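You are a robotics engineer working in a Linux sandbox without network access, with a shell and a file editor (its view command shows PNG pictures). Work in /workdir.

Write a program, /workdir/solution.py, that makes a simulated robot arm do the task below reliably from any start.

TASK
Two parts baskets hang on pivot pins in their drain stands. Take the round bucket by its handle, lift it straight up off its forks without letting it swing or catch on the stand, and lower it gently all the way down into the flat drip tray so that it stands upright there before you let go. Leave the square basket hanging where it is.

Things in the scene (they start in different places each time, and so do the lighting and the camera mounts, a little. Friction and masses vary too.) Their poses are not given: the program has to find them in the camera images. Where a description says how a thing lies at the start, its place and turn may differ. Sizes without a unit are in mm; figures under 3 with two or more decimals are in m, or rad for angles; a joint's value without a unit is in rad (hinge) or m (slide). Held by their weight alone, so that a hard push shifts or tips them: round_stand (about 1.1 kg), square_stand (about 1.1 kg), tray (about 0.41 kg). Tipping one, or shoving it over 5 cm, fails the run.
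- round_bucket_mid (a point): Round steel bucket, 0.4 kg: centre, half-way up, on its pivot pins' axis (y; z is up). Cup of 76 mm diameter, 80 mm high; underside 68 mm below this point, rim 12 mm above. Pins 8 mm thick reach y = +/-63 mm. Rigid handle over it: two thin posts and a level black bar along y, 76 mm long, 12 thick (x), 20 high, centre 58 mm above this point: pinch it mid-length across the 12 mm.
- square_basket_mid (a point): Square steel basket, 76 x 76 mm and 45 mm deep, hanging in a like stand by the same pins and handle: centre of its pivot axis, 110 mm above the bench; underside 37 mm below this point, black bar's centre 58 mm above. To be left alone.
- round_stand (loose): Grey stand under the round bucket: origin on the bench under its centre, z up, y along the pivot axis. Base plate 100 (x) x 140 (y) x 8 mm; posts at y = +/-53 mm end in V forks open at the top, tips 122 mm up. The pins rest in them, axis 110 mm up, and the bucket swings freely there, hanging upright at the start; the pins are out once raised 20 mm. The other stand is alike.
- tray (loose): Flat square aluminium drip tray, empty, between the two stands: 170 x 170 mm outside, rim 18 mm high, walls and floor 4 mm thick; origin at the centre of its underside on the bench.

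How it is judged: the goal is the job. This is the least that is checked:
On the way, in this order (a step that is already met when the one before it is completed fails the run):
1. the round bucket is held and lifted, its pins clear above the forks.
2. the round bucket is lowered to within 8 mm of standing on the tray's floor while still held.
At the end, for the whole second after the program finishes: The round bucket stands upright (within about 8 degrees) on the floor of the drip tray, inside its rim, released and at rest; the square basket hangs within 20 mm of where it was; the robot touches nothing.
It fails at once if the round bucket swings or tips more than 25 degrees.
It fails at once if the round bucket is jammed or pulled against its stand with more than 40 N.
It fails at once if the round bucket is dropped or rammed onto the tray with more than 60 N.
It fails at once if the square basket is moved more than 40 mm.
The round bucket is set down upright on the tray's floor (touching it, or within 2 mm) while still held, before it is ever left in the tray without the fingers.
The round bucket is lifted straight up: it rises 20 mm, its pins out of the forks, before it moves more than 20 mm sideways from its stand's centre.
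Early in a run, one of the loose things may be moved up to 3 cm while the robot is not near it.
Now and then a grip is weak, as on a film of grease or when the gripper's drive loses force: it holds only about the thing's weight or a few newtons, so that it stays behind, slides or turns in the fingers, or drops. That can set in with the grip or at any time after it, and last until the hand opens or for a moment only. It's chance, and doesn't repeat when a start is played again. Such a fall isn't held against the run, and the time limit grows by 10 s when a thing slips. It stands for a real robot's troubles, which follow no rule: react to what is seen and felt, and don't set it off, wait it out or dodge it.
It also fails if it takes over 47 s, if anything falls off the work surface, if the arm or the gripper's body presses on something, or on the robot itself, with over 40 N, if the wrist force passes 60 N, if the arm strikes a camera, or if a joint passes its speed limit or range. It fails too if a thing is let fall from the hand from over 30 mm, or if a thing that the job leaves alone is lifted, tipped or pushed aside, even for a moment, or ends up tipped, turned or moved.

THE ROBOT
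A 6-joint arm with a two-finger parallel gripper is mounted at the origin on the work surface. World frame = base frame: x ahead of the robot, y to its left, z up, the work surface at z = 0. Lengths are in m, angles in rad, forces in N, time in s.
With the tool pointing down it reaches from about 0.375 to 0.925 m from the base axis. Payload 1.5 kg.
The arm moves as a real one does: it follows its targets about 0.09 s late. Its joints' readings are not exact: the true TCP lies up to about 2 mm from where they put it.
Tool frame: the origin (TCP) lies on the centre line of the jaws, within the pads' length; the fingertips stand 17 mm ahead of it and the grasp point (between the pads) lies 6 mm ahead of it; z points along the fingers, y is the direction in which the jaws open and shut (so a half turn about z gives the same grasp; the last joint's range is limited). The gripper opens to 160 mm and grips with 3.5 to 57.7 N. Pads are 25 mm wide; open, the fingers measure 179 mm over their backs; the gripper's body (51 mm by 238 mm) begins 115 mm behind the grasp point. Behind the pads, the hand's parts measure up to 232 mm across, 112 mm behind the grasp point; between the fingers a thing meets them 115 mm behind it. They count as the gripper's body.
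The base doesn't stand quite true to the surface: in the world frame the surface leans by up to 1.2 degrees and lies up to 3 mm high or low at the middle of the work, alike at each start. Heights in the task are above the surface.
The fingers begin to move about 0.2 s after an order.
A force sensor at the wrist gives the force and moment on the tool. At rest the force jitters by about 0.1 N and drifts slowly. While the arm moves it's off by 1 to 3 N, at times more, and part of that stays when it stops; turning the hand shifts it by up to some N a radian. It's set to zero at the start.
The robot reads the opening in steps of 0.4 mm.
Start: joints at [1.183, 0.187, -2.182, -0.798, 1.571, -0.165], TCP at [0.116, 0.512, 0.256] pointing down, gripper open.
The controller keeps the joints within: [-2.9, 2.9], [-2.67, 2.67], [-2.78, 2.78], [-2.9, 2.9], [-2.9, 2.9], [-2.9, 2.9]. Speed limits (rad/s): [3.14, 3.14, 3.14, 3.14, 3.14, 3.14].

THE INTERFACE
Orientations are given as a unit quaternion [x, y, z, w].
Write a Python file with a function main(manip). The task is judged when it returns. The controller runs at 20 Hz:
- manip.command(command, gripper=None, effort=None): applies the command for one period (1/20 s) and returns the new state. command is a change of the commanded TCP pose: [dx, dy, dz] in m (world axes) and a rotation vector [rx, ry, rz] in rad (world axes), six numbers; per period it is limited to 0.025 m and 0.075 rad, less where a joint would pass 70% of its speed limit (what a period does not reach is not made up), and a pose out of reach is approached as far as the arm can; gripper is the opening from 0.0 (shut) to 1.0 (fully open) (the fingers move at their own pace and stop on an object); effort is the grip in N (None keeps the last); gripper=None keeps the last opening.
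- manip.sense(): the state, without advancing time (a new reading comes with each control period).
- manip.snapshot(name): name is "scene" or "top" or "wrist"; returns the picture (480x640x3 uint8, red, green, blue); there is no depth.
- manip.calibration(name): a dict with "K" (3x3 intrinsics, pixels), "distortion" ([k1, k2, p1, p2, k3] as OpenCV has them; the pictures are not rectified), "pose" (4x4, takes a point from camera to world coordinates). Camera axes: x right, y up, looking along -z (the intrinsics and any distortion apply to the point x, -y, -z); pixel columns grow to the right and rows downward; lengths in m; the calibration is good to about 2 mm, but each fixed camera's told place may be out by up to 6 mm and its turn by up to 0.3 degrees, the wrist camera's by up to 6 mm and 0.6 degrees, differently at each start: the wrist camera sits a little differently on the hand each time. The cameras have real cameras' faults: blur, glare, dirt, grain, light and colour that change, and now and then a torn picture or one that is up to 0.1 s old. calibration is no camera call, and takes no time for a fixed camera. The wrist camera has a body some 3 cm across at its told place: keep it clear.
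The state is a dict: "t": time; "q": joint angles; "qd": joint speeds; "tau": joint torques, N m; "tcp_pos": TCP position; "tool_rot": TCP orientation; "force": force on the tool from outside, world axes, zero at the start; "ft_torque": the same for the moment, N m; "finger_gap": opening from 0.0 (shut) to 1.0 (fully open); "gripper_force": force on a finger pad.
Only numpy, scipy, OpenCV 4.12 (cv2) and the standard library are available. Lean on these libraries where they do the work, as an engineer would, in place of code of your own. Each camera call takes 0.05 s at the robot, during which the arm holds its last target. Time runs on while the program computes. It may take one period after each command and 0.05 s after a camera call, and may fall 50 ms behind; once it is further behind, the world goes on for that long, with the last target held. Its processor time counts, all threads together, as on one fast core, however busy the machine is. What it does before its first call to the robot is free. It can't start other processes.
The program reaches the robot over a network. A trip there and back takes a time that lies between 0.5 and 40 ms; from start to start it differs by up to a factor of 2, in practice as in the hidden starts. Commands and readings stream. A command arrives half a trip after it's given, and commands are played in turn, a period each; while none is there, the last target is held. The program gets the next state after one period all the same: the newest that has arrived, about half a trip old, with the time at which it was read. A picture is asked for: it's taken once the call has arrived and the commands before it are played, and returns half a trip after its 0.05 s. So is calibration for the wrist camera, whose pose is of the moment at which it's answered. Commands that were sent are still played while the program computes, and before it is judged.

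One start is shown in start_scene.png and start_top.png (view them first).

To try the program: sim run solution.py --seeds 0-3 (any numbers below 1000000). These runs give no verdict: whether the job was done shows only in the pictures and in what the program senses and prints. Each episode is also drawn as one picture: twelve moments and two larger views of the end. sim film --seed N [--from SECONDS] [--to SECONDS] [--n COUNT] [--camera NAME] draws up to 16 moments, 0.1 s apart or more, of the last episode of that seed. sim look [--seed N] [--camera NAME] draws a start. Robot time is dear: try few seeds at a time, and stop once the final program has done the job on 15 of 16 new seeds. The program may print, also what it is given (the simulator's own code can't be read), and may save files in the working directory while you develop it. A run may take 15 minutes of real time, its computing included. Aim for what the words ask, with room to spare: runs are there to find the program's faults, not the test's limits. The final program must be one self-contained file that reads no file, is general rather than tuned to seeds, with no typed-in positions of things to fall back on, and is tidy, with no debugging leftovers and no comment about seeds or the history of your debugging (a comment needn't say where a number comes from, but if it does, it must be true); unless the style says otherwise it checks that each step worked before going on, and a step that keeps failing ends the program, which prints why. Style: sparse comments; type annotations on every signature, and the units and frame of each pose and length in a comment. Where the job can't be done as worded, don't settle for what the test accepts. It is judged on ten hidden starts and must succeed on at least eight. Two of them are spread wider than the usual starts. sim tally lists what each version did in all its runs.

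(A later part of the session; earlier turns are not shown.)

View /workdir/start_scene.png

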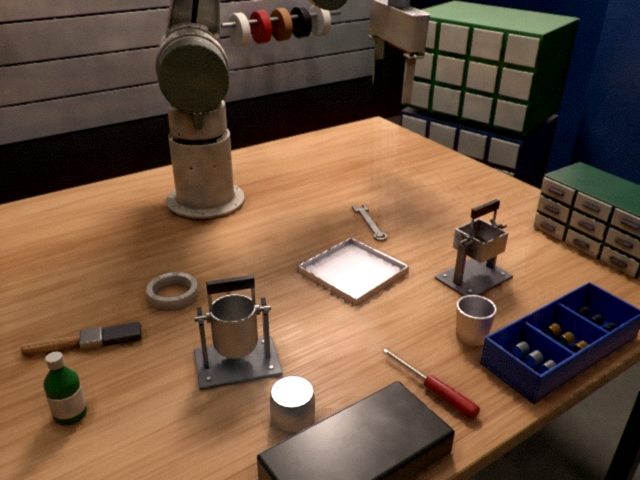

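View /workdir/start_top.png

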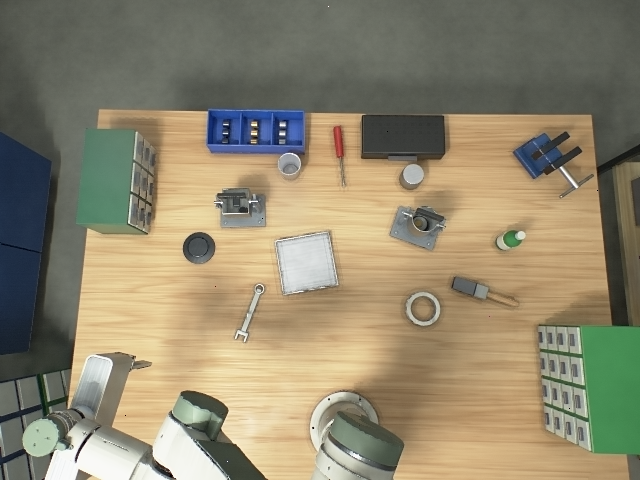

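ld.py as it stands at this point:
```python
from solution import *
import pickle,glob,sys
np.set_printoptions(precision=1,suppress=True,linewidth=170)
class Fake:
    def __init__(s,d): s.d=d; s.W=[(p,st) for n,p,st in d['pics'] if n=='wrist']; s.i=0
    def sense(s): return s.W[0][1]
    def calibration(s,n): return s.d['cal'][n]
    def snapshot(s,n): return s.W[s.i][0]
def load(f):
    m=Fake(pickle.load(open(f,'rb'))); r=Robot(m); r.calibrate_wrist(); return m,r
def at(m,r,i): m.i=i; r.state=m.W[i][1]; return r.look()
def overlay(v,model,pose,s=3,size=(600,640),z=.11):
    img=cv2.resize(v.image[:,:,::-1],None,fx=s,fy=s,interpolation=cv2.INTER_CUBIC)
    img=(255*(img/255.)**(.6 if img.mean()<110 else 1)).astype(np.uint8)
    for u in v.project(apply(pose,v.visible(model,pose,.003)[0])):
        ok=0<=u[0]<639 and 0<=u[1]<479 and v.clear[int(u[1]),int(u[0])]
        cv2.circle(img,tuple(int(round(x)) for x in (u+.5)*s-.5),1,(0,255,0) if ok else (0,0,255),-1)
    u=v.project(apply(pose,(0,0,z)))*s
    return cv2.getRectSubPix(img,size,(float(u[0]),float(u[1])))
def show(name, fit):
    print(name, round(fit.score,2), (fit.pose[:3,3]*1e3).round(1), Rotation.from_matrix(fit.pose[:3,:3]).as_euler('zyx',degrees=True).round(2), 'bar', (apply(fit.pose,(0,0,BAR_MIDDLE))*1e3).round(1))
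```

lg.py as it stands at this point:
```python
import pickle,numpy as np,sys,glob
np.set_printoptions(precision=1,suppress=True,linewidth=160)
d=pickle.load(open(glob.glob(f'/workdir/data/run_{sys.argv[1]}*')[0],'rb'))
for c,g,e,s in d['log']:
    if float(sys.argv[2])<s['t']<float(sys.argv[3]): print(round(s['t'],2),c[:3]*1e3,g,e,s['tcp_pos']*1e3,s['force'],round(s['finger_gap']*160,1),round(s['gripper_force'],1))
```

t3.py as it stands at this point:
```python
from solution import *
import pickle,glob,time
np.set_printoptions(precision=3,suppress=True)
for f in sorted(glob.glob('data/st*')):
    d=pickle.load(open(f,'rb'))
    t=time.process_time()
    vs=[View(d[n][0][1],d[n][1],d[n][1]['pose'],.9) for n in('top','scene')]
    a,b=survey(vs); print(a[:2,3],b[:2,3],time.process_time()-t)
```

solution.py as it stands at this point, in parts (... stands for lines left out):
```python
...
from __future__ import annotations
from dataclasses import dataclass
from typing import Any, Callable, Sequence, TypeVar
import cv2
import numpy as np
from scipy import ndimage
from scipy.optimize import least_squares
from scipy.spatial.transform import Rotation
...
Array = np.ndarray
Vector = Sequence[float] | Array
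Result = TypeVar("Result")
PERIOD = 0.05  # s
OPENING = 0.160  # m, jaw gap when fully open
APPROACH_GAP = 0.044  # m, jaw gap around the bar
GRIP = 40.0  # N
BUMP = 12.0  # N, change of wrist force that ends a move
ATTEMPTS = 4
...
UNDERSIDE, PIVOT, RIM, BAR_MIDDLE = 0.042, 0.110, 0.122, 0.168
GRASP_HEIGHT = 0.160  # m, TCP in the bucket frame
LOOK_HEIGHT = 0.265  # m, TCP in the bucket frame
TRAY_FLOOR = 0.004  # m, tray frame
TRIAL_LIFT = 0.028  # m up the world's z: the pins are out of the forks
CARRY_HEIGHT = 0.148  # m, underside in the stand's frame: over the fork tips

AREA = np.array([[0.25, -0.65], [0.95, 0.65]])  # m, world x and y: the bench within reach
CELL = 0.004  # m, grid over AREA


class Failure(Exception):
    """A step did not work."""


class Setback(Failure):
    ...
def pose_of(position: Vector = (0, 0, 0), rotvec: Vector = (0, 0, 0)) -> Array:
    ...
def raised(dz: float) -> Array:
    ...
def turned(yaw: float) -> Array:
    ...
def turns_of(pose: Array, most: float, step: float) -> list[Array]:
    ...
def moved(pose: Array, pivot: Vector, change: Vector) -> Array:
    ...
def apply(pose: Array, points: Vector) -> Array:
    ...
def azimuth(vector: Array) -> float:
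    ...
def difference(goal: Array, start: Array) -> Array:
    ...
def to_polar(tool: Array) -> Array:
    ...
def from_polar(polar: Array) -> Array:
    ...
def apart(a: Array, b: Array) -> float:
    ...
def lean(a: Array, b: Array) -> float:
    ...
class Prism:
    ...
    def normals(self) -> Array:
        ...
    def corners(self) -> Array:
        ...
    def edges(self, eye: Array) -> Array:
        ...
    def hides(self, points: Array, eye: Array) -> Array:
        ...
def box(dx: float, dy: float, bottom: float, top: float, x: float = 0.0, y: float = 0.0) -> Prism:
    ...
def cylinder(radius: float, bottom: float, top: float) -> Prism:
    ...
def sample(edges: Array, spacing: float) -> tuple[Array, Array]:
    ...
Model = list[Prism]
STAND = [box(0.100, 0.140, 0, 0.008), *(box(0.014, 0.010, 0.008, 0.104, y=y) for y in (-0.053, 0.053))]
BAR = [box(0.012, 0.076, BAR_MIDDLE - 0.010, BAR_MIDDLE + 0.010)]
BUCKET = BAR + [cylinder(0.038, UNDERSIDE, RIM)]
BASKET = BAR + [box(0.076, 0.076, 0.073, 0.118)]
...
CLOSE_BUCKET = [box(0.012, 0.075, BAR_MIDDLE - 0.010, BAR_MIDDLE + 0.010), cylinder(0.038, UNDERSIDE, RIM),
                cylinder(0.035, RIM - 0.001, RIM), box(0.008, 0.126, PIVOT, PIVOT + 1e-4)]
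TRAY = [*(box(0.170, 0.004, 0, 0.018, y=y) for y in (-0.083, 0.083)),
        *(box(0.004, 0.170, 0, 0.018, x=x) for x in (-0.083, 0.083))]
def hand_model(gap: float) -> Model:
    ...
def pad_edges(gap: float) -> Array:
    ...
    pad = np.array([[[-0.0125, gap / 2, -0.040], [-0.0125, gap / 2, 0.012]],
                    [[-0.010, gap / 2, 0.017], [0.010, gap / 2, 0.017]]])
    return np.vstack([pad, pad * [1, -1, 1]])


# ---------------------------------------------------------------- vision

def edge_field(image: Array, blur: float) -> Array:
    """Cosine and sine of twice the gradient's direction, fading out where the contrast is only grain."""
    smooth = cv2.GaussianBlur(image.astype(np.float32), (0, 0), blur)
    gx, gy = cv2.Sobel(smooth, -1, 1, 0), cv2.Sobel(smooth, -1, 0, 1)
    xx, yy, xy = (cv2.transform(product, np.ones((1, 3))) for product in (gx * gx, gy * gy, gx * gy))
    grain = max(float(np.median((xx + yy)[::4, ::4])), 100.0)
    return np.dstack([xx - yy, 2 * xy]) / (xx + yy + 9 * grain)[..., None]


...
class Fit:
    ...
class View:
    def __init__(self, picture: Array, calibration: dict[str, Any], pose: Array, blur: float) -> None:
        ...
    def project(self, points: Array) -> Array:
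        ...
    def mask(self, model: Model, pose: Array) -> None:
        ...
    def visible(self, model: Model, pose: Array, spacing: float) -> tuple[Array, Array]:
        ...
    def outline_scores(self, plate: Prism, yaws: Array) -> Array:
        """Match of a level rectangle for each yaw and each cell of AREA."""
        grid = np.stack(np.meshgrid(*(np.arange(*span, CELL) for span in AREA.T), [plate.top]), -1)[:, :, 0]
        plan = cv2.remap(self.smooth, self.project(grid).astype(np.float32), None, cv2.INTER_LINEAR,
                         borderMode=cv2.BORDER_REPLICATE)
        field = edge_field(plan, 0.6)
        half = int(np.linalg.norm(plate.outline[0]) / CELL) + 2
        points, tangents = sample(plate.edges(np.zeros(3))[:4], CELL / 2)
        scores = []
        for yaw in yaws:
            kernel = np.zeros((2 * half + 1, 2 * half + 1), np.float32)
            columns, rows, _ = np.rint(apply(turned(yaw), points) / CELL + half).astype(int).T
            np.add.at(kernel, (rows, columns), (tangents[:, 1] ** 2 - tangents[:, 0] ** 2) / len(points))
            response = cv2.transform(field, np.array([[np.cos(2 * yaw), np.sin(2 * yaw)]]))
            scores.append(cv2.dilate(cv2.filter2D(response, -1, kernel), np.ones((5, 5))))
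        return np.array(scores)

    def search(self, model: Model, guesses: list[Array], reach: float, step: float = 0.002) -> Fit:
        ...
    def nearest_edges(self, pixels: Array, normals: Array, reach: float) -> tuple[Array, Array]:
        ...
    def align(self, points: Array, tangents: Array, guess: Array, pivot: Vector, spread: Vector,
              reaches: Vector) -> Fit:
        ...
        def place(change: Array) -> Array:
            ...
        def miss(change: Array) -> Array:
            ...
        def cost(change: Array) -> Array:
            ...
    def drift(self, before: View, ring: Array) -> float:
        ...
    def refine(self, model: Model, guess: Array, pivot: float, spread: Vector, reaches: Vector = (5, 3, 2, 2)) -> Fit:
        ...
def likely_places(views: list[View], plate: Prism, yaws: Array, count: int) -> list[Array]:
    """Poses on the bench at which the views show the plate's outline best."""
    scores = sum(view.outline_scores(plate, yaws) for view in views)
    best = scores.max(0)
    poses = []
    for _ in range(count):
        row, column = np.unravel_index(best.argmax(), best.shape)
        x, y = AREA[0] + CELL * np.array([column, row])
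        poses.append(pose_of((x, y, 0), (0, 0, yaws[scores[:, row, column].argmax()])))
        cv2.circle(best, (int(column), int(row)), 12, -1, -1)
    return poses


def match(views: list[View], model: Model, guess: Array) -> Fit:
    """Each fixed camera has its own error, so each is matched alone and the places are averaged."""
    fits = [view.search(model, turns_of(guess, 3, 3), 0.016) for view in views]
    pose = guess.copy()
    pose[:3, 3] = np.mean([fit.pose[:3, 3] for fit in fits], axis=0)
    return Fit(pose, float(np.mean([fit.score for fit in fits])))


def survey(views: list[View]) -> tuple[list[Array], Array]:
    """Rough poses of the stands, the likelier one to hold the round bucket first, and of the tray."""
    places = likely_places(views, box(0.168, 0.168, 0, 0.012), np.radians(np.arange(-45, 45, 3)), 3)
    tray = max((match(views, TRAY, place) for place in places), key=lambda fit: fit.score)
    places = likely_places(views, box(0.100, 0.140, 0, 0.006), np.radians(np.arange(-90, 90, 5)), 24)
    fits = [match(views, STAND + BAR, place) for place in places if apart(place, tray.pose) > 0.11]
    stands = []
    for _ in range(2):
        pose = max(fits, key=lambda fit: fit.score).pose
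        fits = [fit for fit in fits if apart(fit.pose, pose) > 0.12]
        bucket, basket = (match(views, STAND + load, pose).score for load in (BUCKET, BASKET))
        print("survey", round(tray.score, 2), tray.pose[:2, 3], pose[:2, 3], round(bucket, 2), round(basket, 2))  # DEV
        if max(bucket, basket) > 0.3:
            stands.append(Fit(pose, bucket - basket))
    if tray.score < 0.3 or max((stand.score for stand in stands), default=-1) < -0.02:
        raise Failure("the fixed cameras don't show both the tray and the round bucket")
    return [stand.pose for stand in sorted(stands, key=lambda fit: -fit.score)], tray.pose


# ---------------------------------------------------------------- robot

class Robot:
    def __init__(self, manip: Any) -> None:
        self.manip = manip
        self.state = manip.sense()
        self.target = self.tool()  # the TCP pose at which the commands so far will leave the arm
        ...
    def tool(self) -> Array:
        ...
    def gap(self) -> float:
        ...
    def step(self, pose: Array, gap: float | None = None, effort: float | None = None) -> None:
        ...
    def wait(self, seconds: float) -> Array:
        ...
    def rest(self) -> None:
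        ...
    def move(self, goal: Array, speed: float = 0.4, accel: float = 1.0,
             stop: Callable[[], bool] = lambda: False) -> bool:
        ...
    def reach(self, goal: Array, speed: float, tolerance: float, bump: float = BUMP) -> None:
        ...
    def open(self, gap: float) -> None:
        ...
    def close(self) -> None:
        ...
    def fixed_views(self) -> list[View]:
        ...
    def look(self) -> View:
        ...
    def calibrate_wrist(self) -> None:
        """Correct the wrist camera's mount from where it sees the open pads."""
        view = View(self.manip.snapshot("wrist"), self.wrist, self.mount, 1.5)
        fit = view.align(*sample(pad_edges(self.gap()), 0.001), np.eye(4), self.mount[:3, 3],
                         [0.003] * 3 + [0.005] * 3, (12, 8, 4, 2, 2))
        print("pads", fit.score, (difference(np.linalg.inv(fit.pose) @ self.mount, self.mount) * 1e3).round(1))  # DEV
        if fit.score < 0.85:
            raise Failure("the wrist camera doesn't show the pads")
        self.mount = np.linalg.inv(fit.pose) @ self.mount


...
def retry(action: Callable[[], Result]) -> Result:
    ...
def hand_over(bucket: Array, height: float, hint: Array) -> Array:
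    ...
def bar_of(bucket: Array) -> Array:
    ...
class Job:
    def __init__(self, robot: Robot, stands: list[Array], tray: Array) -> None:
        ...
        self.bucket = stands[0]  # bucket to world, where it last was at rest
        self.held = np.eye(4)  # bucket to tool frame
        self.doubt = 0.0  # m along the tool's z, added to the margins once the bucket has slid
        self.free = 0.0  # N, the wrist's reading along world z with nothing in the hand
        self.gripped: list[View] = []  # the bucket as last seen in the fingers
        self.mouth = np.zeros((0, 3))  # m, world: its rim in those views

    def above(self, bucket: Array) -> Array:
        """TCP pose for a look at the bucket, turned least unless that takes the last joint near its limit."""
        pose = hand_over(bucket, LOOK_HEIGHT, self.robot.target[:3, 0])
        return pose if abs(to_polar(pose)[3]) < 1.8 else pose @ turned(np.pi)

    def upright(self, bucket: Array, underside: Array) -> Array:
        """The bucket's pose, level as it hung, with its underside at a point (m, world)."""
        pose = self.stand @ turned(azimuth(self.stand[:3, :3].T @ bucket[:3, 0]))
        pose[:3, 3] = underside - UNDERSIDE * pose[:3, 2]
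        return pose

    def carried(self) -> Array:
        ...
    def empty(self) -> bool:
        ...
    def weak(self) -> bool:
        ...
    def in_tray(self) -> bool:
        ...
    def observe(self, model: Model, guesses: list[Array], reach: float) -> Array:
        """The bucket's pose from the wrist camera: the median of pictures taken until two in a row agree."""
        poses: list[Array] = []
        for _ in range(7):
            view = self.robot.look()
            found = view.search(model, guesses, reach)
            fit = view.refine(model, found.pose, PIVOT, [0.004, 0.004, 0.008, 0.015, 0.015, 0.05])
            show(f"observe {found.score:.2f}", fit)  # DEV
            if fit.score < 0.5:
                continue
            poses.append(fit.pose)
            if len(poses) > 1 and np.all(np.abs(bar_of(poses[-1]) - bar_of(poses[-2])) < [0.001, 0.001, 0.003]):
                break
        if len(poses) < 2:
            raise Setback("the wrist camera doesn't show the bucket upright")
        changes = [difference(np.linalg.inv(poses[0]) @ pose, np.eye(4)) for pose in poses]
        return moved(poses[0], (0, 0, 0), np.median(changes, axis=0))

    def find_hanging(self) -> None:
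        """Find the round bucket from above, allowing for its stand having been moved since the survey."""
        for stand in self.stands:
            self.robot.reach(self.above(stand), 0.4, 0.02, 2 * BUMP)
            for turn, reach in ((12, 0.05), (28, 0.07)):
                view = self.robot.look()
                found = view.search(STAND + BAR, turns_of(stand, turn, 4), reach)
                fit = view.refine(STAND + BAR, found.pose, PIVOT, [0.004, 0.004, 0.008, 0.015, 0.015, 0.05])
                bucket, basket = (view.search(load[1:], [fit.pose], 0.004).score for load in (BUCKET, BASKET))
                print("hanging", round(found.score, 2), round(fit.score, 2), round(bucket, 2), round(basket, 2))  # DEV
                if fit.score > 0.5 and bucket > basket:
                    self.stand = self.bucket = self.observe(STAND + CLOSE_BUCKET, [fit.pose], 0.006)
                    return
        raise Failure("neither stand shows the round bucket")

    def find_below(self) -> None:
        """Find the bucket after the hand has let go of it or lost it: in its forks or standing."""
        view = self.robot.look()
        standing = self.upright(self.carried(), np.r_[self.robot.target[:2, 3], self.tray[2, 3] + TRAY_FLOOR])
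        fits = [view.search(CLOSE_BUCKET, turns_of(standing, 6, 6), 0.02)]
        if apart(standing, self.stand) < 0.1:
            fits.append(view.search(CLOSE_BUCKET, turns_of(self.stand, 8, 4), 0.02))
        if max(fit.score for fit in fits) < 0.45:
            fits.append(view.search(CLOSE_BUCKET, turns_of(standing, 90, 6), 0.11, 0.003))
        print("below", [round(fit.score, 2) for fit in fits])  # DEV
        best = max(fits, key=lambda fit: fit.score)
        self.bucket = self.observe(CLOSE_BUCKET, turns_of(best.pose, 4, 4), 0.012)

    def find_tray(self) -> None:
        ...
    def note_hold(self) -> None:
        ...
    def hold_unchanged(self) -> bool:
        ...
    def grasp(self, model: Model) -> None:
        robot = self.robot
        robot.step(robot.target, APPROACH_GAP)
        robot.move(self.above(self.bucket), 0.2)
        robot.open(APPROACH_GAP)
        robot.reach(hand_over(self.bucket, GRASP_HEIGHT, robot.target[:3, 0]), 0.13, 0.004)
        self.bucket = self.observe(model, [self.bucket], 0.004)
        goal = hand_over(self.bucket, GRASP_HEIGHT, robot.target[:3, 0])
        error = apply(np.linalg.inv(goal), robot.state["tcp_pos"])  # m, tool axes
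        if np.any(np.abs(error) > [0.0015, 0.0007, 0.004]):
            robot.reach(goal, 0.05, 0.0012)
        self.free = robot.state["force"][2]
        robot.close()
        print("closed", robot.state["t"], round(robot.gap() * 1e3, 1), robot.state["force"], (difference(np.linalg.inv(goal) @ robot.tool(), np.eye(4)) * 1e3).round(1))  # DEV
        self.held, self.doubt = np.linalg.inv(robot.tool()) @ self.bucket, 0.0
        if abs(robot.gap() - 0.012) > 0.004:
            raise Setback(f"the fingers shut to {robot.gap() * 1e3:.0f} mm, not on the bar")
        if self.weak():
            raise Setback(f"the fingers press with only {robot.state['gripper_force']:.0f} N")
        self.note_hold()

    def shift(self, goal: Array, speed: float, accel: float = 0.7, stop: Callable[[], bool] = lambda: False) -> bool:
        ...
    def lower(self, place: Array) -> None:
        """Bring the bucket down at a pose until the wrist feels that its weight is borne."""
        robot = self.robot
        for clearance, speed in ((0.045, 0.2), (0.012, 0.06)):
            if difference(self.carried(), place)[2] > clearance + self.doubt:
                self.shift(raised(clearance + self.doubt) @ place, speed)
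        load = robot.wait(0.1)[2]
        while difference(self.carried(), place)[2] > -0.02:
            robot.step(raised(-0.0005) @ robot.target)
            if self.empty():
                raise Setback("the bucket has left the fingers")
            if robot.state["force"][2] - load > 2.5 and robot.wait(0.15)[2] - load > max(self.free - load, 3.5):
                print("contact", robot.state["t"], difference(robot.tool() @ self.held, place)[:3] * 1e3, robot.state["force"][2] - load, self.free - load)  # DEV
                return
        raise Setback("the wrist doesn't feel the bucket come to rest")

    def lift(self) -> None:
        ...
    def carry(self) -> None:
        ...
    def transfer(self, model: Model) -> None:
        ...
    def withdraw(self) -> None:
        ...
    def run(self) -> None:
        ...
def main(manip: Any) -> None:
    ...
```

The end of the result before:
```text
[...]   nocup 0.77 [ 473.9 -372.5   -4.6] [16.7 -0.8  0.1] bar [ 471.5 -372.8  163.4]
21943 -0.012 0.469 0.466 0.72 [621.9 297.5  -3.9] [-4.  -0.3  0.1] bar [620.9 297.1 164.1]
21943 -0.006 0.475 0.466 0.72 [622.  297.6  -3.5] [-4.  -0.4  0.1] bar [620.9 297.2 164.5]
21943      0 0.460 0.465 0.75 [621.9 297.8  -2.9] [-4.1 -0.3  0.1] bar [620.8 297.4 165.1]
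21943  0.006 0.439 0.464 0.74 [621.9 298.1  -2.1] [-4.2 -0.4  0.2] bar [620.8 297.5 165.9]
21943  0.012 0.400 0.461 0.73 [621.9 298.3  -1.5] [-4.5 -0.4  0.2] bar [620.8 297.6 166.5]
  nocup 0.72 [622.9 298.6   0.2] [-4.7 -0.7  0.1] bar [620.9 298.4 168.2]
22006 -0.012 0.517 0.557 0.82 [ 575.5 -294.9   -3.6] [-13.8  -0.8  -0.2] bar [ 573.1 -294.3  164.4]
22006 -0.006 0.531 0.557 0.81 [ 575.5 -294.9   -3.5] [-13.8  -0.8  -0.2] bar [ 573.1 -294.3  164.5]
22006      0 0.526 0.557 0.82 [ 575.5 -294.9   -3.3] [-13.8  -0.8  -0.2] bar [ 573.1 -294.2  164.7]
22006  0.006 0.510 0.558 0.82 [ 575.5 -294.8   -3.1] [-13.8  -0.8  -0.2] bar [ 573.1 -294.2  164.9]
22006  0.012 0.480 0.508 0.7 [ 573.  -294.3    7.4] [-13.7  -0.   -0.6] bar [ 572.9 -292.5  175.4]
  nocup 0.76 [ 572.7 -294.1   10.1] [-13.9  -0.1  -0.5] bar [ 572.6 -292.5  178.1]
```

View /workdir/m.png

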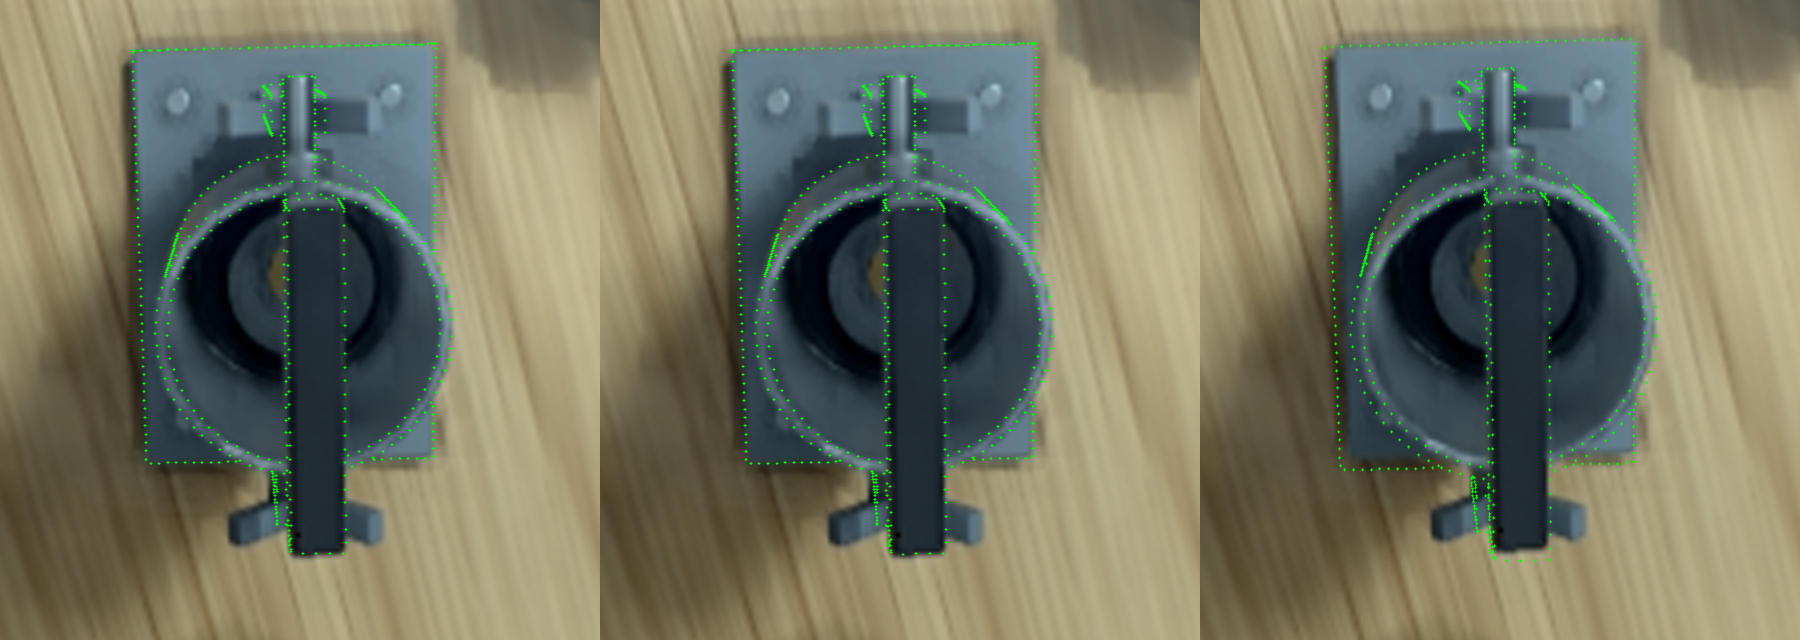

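```bash
cd /workdir; python3 - <<'E'
s=open('solution.py').read()
def rep(a,b):
    global s
    assert s.count(a)==1,a
    s=s.replace(a,b)
def between(a,b,new):
    global s
    i=s.index(a); j=s.index(b,i); s=s[:i]+new+s[j:]
between('    def above(self','    def upright(self','''    def above(self, bucket: Array, limit: float) -> Array:
        """TCP pose for a look at the bucket, turned least unless the last joint would pass `limit` rad on the job."""
        pose = hand_over(bucket, LOOK_HEIGHT, self.robot.target[:3, 0])
        here = to_polar(pose)[3]
        at_tray = here + azimuth(pose[:3, 3]) - azimuth(self.tray[:3, 3])
        return pose if max(abs(here), abs(at_tray)) < limit else pose @ turned(np.pi)

''')
rep("self.above(self.bucket), 0.2","self.above(self.bucket, 2.6), 0.2")
between('            self.robot.reach(self.above(stand)','        raise Failure("neither','''            self.robot.reach(self.above(stand, 2.1), 0.4, 0.02, 2 * BUMP)
            for turn, reach in ((12, 0.05), (28, 0.07)):
                view = self.robot.look()
                found = view.search(STAND + CLOSE_BUCKET, turns_of(stand, turn, 4), reach)
                cup, square = (view.search(load[1:], [found.pose], 0.006).score for load in (BUCKET, BASKET))
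                print("hanging", round(found.score, 2), round(cup, 2), round(square, 2))  # DEV
                if found.score > 0.3 and square < cup + 0.1:
                    self.stand = self.bucket = self.observe(STAND + CLOSE_BUCKET, turns_of(found.pose, 2, 2), 0.008)
                    return
''')
rep("neither stand shows the round bucket","the wrist camera doesn't find the round bucket in a stand")
rep('''        self.bucket = self.observe(CLOSE_BUCKET, turns''','''        if best.score < 0.32:
            raise Failure("the bucket isn't upright below the hand; it may have fallen over")
        self.bucket = self.observe(CLOSE_BUCKET, turns''')
rep('''            if fit.score < 0.5:
                continue''','''            if fit.score < 0.55:
                continue''')
rep("if fit.score < 0.85:","if fit.score < 0.7:")
rep("place)[2] > -0.02:","place)[2] > -0.025:")
between('def survey','# ---------------------------------------------------------------- robot','''def survey(views: list[View]) -> tuple[list[Array], Array]:
    """Rough poses of what may be the round bucket's stand, the likeliest first, and of the tray."""
    places = likely_places(views, box(0.168, 0.168, 0, 0.012), np.radians(np.arange(-45, 45, 3)), 3)
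    tray = max((match(views, TRAY, place) for place in places), key=lambda fit: fit.score)
    places = likely_places(views, box(0.100, 0.140, 0, 0.006), np.radians(np.arange(-90, 90, 5)), 24)
    fits = [match(views, STAND + BAR, place) for place in places if apart(place, tray.pose) > 0.11]
    stands: list[Fit] = []
    for fit in sorted(fits, key=lambda fit: -fit.score):
        if len(stands) < 3 and fit.score > 0.2 and all(apart(fit.pose, other.pose) > 0.12 for other in stands):
            bucket, basket = (match(views, STAND + load, fit.pose).score for load in (BUCKET, BASKET))
            stands.append(Fit(fit.pose, bucket + 2 * (bucket - basket)))
            print("survey", round(tray.score, 2), tray.pose[:2, 3], fit.pose[:2, 3], round(fit.score, 2), round(stands[-1].score, 2))  # DEV
    if tray.score < 0.3 or not stands:
        raise Failure("the fixed cameras don't show both the tray and a stand")
    return [stand.pose for stand in sorted(stands, key=lambda fit: -fit.score)], tray.pose


''')
rep('''    best = scores.max(0)
''','''    radius = np.linalg.norm(plan_grid(0.0), axis=2)
    best = np.where((radius > REACH[0]) & (radius < REACH[1]), scores.max(0), -1).astype(np.float32)
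''')
rep('''        grid = np.stack(np.meshgrid(*(np.arange(*span, CELL) for span in AREA.T), [plate.top]), -1)[:, :, 0]
        plan = cv2.remap(self.smooth, self.project(grid).astype(np.float32), None, cv2.INTER_LINEAR,''','''        plan = cv2.remap(self.smooth, np.float32(self.project(plan_grid(plate.top))), None, cv2.INTER_LINEAR,''')
rep('''def edge_field(''','''def plan_grid(height: float) -> Array:
    """The cells of AREA at a height, in m in the world frame: x along the columns, y along the rows."""
    return np.stack(np.meshgrid(*(np.arange(*span, CELL) for span in AREA.T), [height]), -1)[:, :, 0]


def edge_field(''')
rep('''        x, y = AREA[0] + CELL * np.array([column, row])
        poses.append(pose_of((x, y, 0), (0, 0, yaws[scores[:, row, column].argmax()])))''','''        poses.append(pose_of(cells[row, column], (0, 0, yaws[scores[:, row, column].argmax()])))''')
rep('''    radius = np.linalg.norm(plan_grid(0.0), axis=2)
''','''    cells = plan_grid(0.0)
    radius = np.linalg.norm(cells, axis=2)
''')
rep('''AREA = np.array([[0.25, -0.65], [0.95, 0.65]])  # m, world x and y: the bench within reach
''','''AREA = np.array([[0.2, -0.65], [0.95, 0.65]])  # m, world x and y: the bench ahead of the robot
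REACH = (0.33, 0.92)  # m from the base axis: where in AREA things are looked for
''')
open('solution.py','w').write(s)
E
sed -i 's/a,b=survey(vs); print(a\[:2,3\]/a,b=survey(vs); print(a[0][:2,3]/' t3.py; OPENBLAS_NUM_THREADS=1 python3 t3.py
cat > t10.py <<'E'
from ld import *
m,r=load(glob.glob('data/run_21943*')[0])
for i,g in((1,pose_of((.589,-.296,0),(0,0,.09))),(2,pose_of((.589,-.296,0),(0,0,.09))),(3,pose_of((.619,.297,0),(0,0,-.09)))):
    v=at(m,r,i); f=v.search(STAND+CLOSE_BUCKET,turns_of(g,12,4),.05); print(f.score,[v.search(l[1:],[f.pose],.006).score for l in(BUCKET,BASKET)])
E
python3 t10.py
mk(){ cat solution.py rec.py > $1; echo "$2" >> $1; cat inj.py >> $1; }
mk devA.py "SWAP=False; WHEN=lambda d,c: np.hypot(d[0],d[1])>.15 and c[2]<-.003 and d[2]<.06; ON=(0.15,None); HOLD=4"
mk devB.py "SWAP=False; WHEN=lambda d,c: np.hypot(d[0],d[1])>.05; ON=(0.085,None); HOLD=1"
sim run devA.py --seeds 8 > a.txt; sim run devB.py --seeds 9 > b.txt; cat a.txt b.txt
```

```text
survey 0.63 [ 0.567 -0.019] [0.583 0.275] 0.54 0.42
survey 0.63 [ 0.567 -0.019] [ 0.472 -0.37 ] 0.51 0.71
survey 0.63 [ 0.567 -0.019] [0.869 0.269] 0.26 0.32
[ 0.472 -0.37 ] [ 0.567 -0.019] 0.858892835
survey 0.7 [ 0.519 -0.118] [0.64  0.326] 0.47 0.72
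survey 0.7 [ 0.519 -0.118] [ 0.5   -0.314] 0.43 0.34
survey 0.7 [ 0.519 -0.118] [ 0.35  -0.381] 0.23 0.23
[0.64  0.326] [ 0.519 -0.118] 0.87056198
survey 0.67 [0.514 0.035] [0.526 0.258] 0.53 0.36
survey 0.67 [0.514 0.035] [ 0.541 -0.3  ] 0.52 0.68
survey 0.67 [0.514 0.035] [0.881 0.138] 0.26 0.2
[ 0.541 -0.3  ] [0.514 0.035] 0.820583793
survey 0.69 [0.496 0.012] [ 0.589 -0.309] 0.57 0.69
survey 0.69 [0.496 0.012] [0.532 0.244] 0.5 0.35
survey 0.69 [0.496 0.012] [0.872 0.261] 0.27 0.31
[ 0.589 -0.309] [0.496 0.012] 0.814592508
survey 0.65 [ 0.571 -0.092] [ 0.556 -0.278] 0.54 0.37
survey 0.65 [ 0.571 -0.092] [0.527 0.331] 0.4 0.66
survey 0.65 [ 0.571 -0.092] [ 0.724 -0.069] 0.22 0.18
[0.527 0.331] [ 0.571 -0.092] 0.8163350130000002
survey 0.62 [ 0.484 -0.085] [ 0.515 -0.342] 0.49 0.4
survey 0.62 [ 0.484 -0.085] [0.666 0.247] 0.41 0.65
survey 0.62 [ 0.484 -0.085] [ 0.741 -0.096] 0.24 0.21
[0.666 0.247] [ 0.484 -0.085] 0.7908793009999995
survey 0.48 [ 0.515 -0.051] [ 0.589 -0.296] 0.48 0.38
survey 0.48 [ 0.515 -0.051] [0.619 0.297] 0.38 0.59
[0.619 0.297] [ 0.515 -0.051] 0.7850954869999995
survey 0.57 [ 0.415 -0.112] [ 0.569 -0.292] 0.49 0.62
survey 0.57 [ 0.415 -0.112] [0.493 0.268] 0.47 0.27
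survey 0.57 [ 0.415 -0.112] [0.891 0.177] 0.24 0.22
[ 0.569 -0.292] [ 0.415 -0.112] 0.817503855
survey 0.6 [ 0.618 -0.053] [ 0.52  -0.318] 0.47 0.61
survey 0.6 [ 0.618 -0.053] [0.505 0.297] 0.42 0.28
survey 0.6 [ 0.618 -0.053] [ 0.863 -0.115] 0.2 0.18
[ 0.52  -0.318] [ 0.618 -0.053] 0.8031986580000003
survey 0.67 [0.475 0.007] [ 0.55  -0.221] 0.57 0.39
survey 0.67 [0.475 0.007] [0.592 0.32 ] 0.48 0.71
survey 0.67 [0.475 0.007] [0.88  0.257] 0.24 0.32
[0.592 0.32 ] [0.475 0.007] 0.8069416690000004
survey 0.64 [0.484 0.101] [ 0.503 -0.337] 0.48 0.35
survey 0.64 [0.484 0.101] [0.524 0.386] 0.46 0.67
survey 0.64 [0.484 0.101] [0.875 0.264] 0.27 0.31
[0.524 0.386] [0.484 0.101] 0.7875697519999996
survey 0.6 [0.58  0.044] [ 0.581 -0.382] 0.57 0.77
survey 0.6 [0.58  0.044] [0.503 0.248] 0.44 0.27
survey 0.6 [0.58  0.044] [0.872 0.197] 0.3 0.33
[ 0.581 -0.382] [0.58  0.044] 0.7882540169999999
pads 1.0 [ 0.4 -2.3  4.7 -1.8  0.7  4.1]
0.3972109258174896 [0.2854814827442169, 0.5100491642951965]
0.3890349864959717 [0.2765370011329651, 0.5242647528648376]
0.4548739194869995 [0.292483925819397, 0.23917457461357117]
seed 8: ran (18.52 s, 2.2 s of it while the program computed)
  peaks (forces smoothed over 0.04 s; joint_speed as a share of its limit): {'wrist_N': 7.35, 'joint_speed': 0.26}
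  printed:
    pads 0.9941968020672285 [ 1.4  1.4  1.7  2.1  0.6 -4.6]
    survey 0.67 [0.474 0.008] [ 0.55 -0.22] 0.57 0.38
    survey 0.67 [0.474 0.008] [0.592 0.32 ] 0.49 0.72
    survey 0.67 [0.474 0.008] [0.879 0.257] 0.24 0.32
      reach 4.22 [ -2.2  -5.6  -7.4 -19.5  -0.7   0. ]
    hanging 0.57 0.51 0.33
      observe 0.57 0.77 [584.9 326.   -3.9] [ 9.6 -0.5  0.2] bar [583.3 325.3 164.1]
      observe 0.57 0.76 [584.9 326.   -4. ] [ 9.6 -0.5  0.3] bar [583.3 325.2 164. ]
      reach 7.27 [-0.3 -0.1 -0.3 -0.1  1.  -0. ]
      observe 0.40 0.69 [585.1 325.4  -1.7] [10.6 -0.7 -0.2] bar [583.  325.9 166.3]
      observe 0.41 0.71 [585.1 325.4  -1.8] [10.5 -0.7 -0.2] bar [583.  325.8 166.1]
    closed 8.2917 11.1 [-0.982 -0.652  1.134] [-0.5  0.3  2.   1.5  7.7 16.9]
        drift 0.96 [0.4 0. ]
        drift 0.96 [0.4 0. ]
        drift 0.96 [0.4 0. ]
        drift 0.96 [0.4 0. ]
        drift 0.89 [ 0.2 -0.2]
        drift 0.89 [ 0.2 -0.2]
      tray 0.57 [483.9  16.    5.5] [-14.9   0.9   0.6] bar [486.4  14.1 173.4]
    INJECT 13.625 [0.479 0.011 0.214]
    at 14.4 s: the bucket has left the fingers
      reach 16.12 [ 0.6 -0.2  0.8 -0.1 -2.2 -0.3]
    below [0.13, 0.28]
    trying again: the bucket isn't upright below the hand; it may have fallen over
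    below [0.13, 0.29]
    trying again: the bucket isn't upright below the hand; it may have fallen over
    below [0.13, 0.29]
    stopped: the bucket isn't upright below the hand; it may have fallen over
    saved data/run_22134_19453.pkl t 16.125
seed 8 drawn, picture: /workdir/pics/film_21_8.png
1 run
seed 9: ran (24.21 s, 1.19 s of it while the program computed)
  peaks (forces smoothed over 0.04 s; joint_speed as a share of its limit): {'wrist_N': 7.69, 'joint_speed': 0.2}
  printed:
    pads 1.0 [ 0.1 -2.8  2.1  1.  -1.8  1.1]
    survey 0.6 [ 0.617 -0.053] [ 0.52  -0.318] 0.46 0.63
    survey 0.6 [ 0.617 -0.053] [0.505 0.297] 0.41 0.29
    survey 0.6 [ 0.617 -0.053] [0.892 0.203] 0.23 0.28
      reach 6.35 [-2.4 -5.9 -7.5 19.2 -3.2 -0.5]
    hanging 0.5 0.54 0.4
      observe 0.50 0.76 [ 523.3 -318.8   -2.7] [ 2.6 -0.8  0. ] bar [ 521.  -318.9  165.3]
      observe 0.50 0.77 [ 523.2 -318.7   -2.8] [ 2.6 -0.7  0.1] bar [ 521.  -318.9  165.2]
      reach 9.24 [-0.1  0.4 -0.1  0.4  0.4  0.3]
      observe 0.40 0.73 [ 522.7 -318.4   -0.7] [ 2.7 -0.6  0.3] bar [ 520.8 -319.4  167.3]
      observe 0.41 0.73 [ 522.7 -318.4   -0.8] [ 2.8 -0.6  0.3] bar [ 520.9 -319.3  167.2]
    closed 10.1667 11.4 [-1.852  0.12   0.972] [0.  0.1 1.9 1.7 6.1 2.6]
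        drift 0.93 [-0.2  0.2]
        drift 0.93 [-0.2  0.2]
        drift 0.92 [-0.2  0. ]
        drift 0.92 [-0.2  0. ]
    INJECT 13.3167 [ 0.551 -0.266  0.261]
        drift 0.7 [-0.8 -3.4]
        drift 0.7 [-0.8 -3.4]
        drift 0.7 [-0.8 -3.4]
        drift 0.69 [-0.8 -3.4]
      hold 14.42 0.43 0.83 [  0.527  -0.066 -15.371] 0.2 [-0.212  0.102 -5.874] 39.98392045497894
      tray 0.56 [638.9 -42.4  -1.6] [ 9.3 -0.3 -0.1] bar [638.1 -42.  166.4]
        drift 0.99 [0. 0.]
        drift 0.99 [0. 0.]
        drift 0.93 [0. 0.]
        drift 0.93 [0. 0.]
        drift 0.95 [0. 0.]
        drift 0.95 [0. 0.]
    contact 20.7167 [ 2.262 -0.406  2.339] 10.593319050051317 5.276632714874668
      reach 22.62 [ 0.5 -0.   0.6 -0.5 -1.5  0.3]
    below [0.51]
      observe 0.53 0.69 [639.9 -41.5 -39.1] [ 2.3 -0.4  0.3] bar [638.8 -42.4 128.9]
      observe 0.52 0.7 [639.9 -41.6 -39.4] [ 2.4 -0.4  0.2] bar [638.7 -42.2 128.6]
    done: the round bucket stands in the tray
    saved data/run_22171_20915.pkl t 22.6167
seed 9 drawn, picture: /workdir/pics/film_22_9.png
1 run
```

```bash
cd /workdir; sim film --seed 8 --from 14.8 --to 16.3 --n 16; python3 lg.py 22134 13.4 15.3
```

View /workdir/pics/film_21_8.png

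```text
picture: /workdir/pics/part_1_8.png
13.43 [ 0.9  0.7 -7.7] None None [476.2   7.8 247.5] [-0.2 -0.1 -4.1] 11.1 40.0
13.47 [ 0.9  0.7 -8.4] None None [476.6   8.4 240.2] [-0.2 -0.5 -4.3] 11.1 40.0
13.53 [ 1.   0.8 -8.7] None None [477.3   9.1 232. ] [ 0.8 -1.2 -4.8] 11.1 40.0
13.57 [ 1.   0.8 -8.7] None None [478.1   9.8 223.3] [-0.  -0.3 -4.5] 11.1 40.0
13.62 [ 0.9  0.7 -8.4] None None [478.9  10.6 214.3] [ 0.5 -0.2 -4.5] 11.1 40.0
13.68 [ 0.9  0.7 -7.7] 0.15 None [479.7  11.4 205.2] [ 0.4  0.2 -5.6] 11.1 40.0
13.72 [ 0.7  0.6 -6.8] None None [480.4  12.2 196.5] [-0.4 -0.  -6.2] 11.1 40.0
13.78 [ 0.6  0.5 -5.6] None None [481.   12.9 188.4] [ 0.3  0.4 -5.7] 11.1 40.0
13.82 [ 0.5  0.4 -4.1] None None [481.5  13.5 181.3] [ 0.5  0.3 -6.1] 11.1 40.0
13.88 [ 0.3  0.2 -2.5] 0.0 40.0 [482.5  13.9 176.1] [-0.2 -0.1 -1.6] 14.5 0.0
13.93 [ 0.1  0.1 -0.9] None None [484.2  14.  173.1] [ 0.8  0.2 -0.2] 20.6 0.0
13.97 [0. 0. 0.] None None [484.3  14.2 170.6] [ 0.4 -0.3 -1.3] 22.9 0.0
14.03 [0. 0. 0.] None None [483.9  14.5 169.6] [ 0.1  0.1 -1.1] 23.6 0.0
14.07 [0. 0. 0.] None None [484.1  14.6 170.3] [-0.5  0.1 -0.2] 20.6 0.0
14.12 [0. 0. 0.] None None [484.4  14.6 170.9] [0.1 0.  0. ] 13.0 0.0
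14.18 [0. 0. 0.] None None [484.4  14.6 171.3] [ 0.  -0.1 -0.2] 5.0 0.0
14.22 [0. 0. 0.] None None [484.3  14.7 171.5] [ 0.2 -0.1 -0.2] 1.9 0.0
14.28 [0. 0. 0.] None None [484.1  14.7 171.4] [ 0.1  0.  -0.4] 0.8 0.0
14.32 [0. 0. 0.] None None [483.9  14.8 171.4] [ 0.2 -0.  -0.3] 0.4 0.0
14.38 [0. 0. 0.] None None [483.8  14.8 171.3] [ 0.1 -0.1 -0.3] 0.4 0.0
14.43 [0. 0. 0.] None None [483.7  14.8 171.2] [ 0.2 -0.2 -0.3] 0.4 0.0
14.47 [0. 0. 0.] 0.27499999999999997 None [483.7  14.8 171.2] [ 0.2  0.  -0.2] 0.4 0.0
14.53 [0. 0. 0.] None None [483.6  14.9 171.2] [ 0.2 -0.  -0.3] 0.4 0.0
14.57 [0. 0. 0.] None None [483.6  14.9 171.2] [ 0.1  0.  -0.3] 0.4 0.0
14.62 [0. 0. 0.] None None [483.5  14.9 171.1] [ 0.2 -0.1 -0.3] 0.4 0.0
14.68 [0. 0. 0.] None None [483.4  14.9 171. ] [ 0.2 -0.2 -0.4] 3.8 0.0
14.72 [0. 0. 0.] None None [483.3  14.9 171. ] [ 0.3 -0.1 -0.4] 11.4 0.0
14.78 [0. 0. 0.] None None [483.3  14.9 171. ] [ 0.3 -0.1 -0.4] 21.0 0.0
14.82 [0. 0. 0.] None None [483.3  14.9 170.9] [ 0.2 -0.1 -0.4] 30.9 0.0
14.88 [0. 0. 0.] None None [483.2  14.9 170.9] [ 0.1 -0.1 -0.4] 38.9 0.0
14.93 [0. 0. 0.] None None [483.2  14.9 170.9] [ 0.2 -0.1 -0.4] 42.3 0.0
14.97 [0.  0.  1.2] None None [483.2  14.9 170.9] [ 0.1 -0.1 -0.2] 43.4 0.0
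15.03 [0.  0.  3.5] None None [482.8  14.9 170.8] [ 0.7 -0.3 -0.2] 43.8 0.0
15.07 [0.  0.  5.6] None None [481.4  15.1 171.2] [ 0.2 -0.1 -1.5] 43.8 0.0
15.12 [0.  0.  7.3] None None [480.   15.3 173.6] [-0.3  0.2 -2.9] 43.8 0.0
15.18 [0.  0.  8.5] None None [480.   15.3 179.1] [ 0.2  0.  -2.3] 43.8 0.0
15.22 [0.  0.  9.1] None None [480.4  15.3 186.9] [ 0.3  0.1 -1.7] 43.8 0.0
15.28 [0.  0.  9.1] None None [480.9  15.2 196.1] [ 0.6  0.6 -1.1] 43.8 0.0
```

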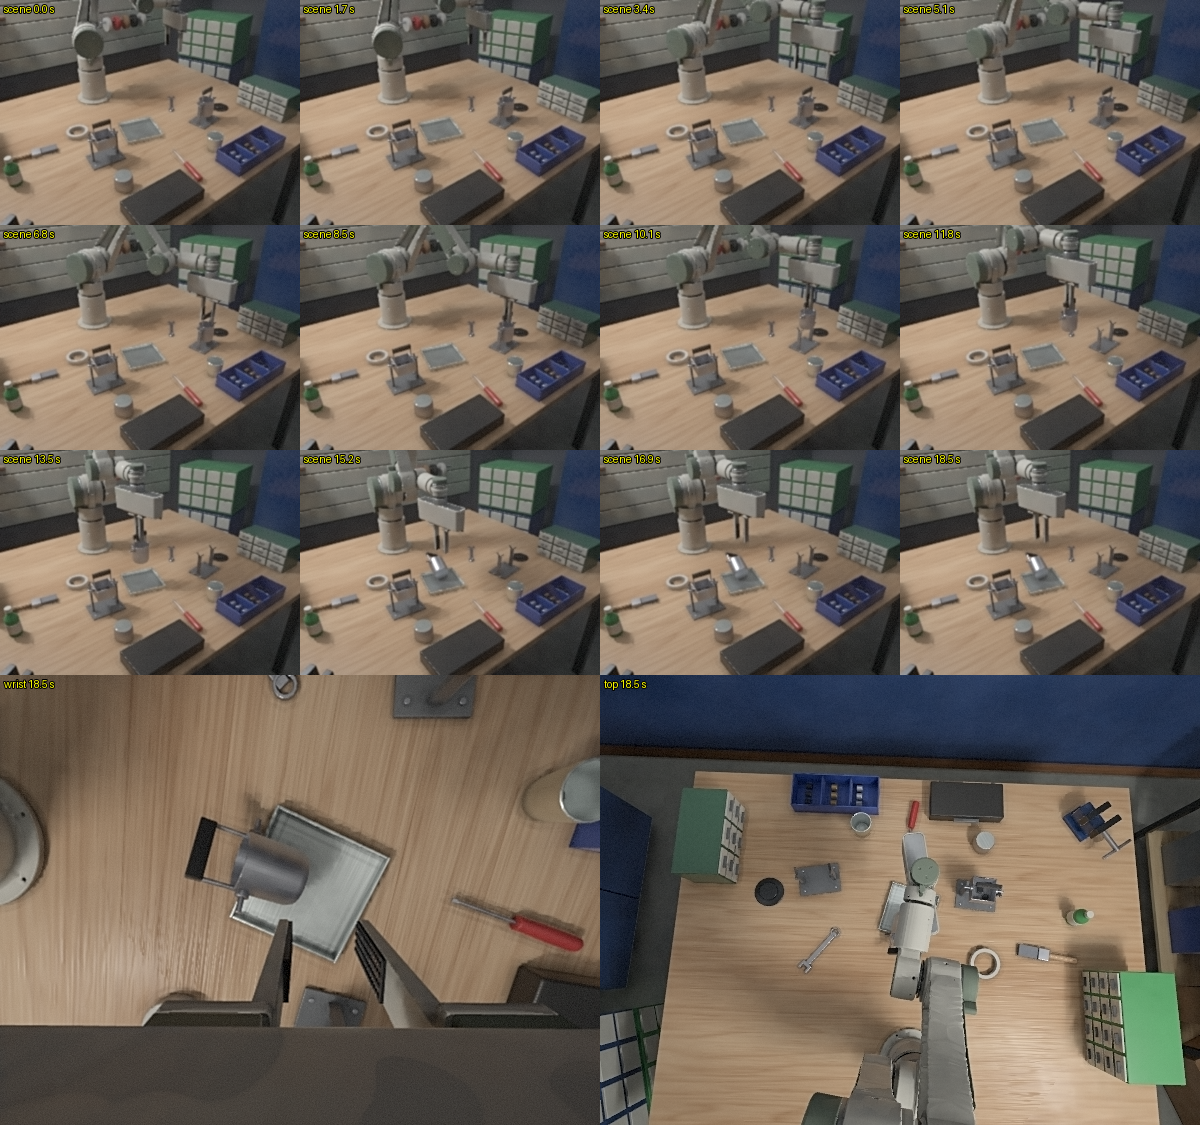

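```bash
cd /workdir; sim film --seed 8 --from 13.6 --to 15.2 --n 16
```

View /workdir/pics/part_2_8.png

```text
picture: /workdir/pics/part_2_8.png
```

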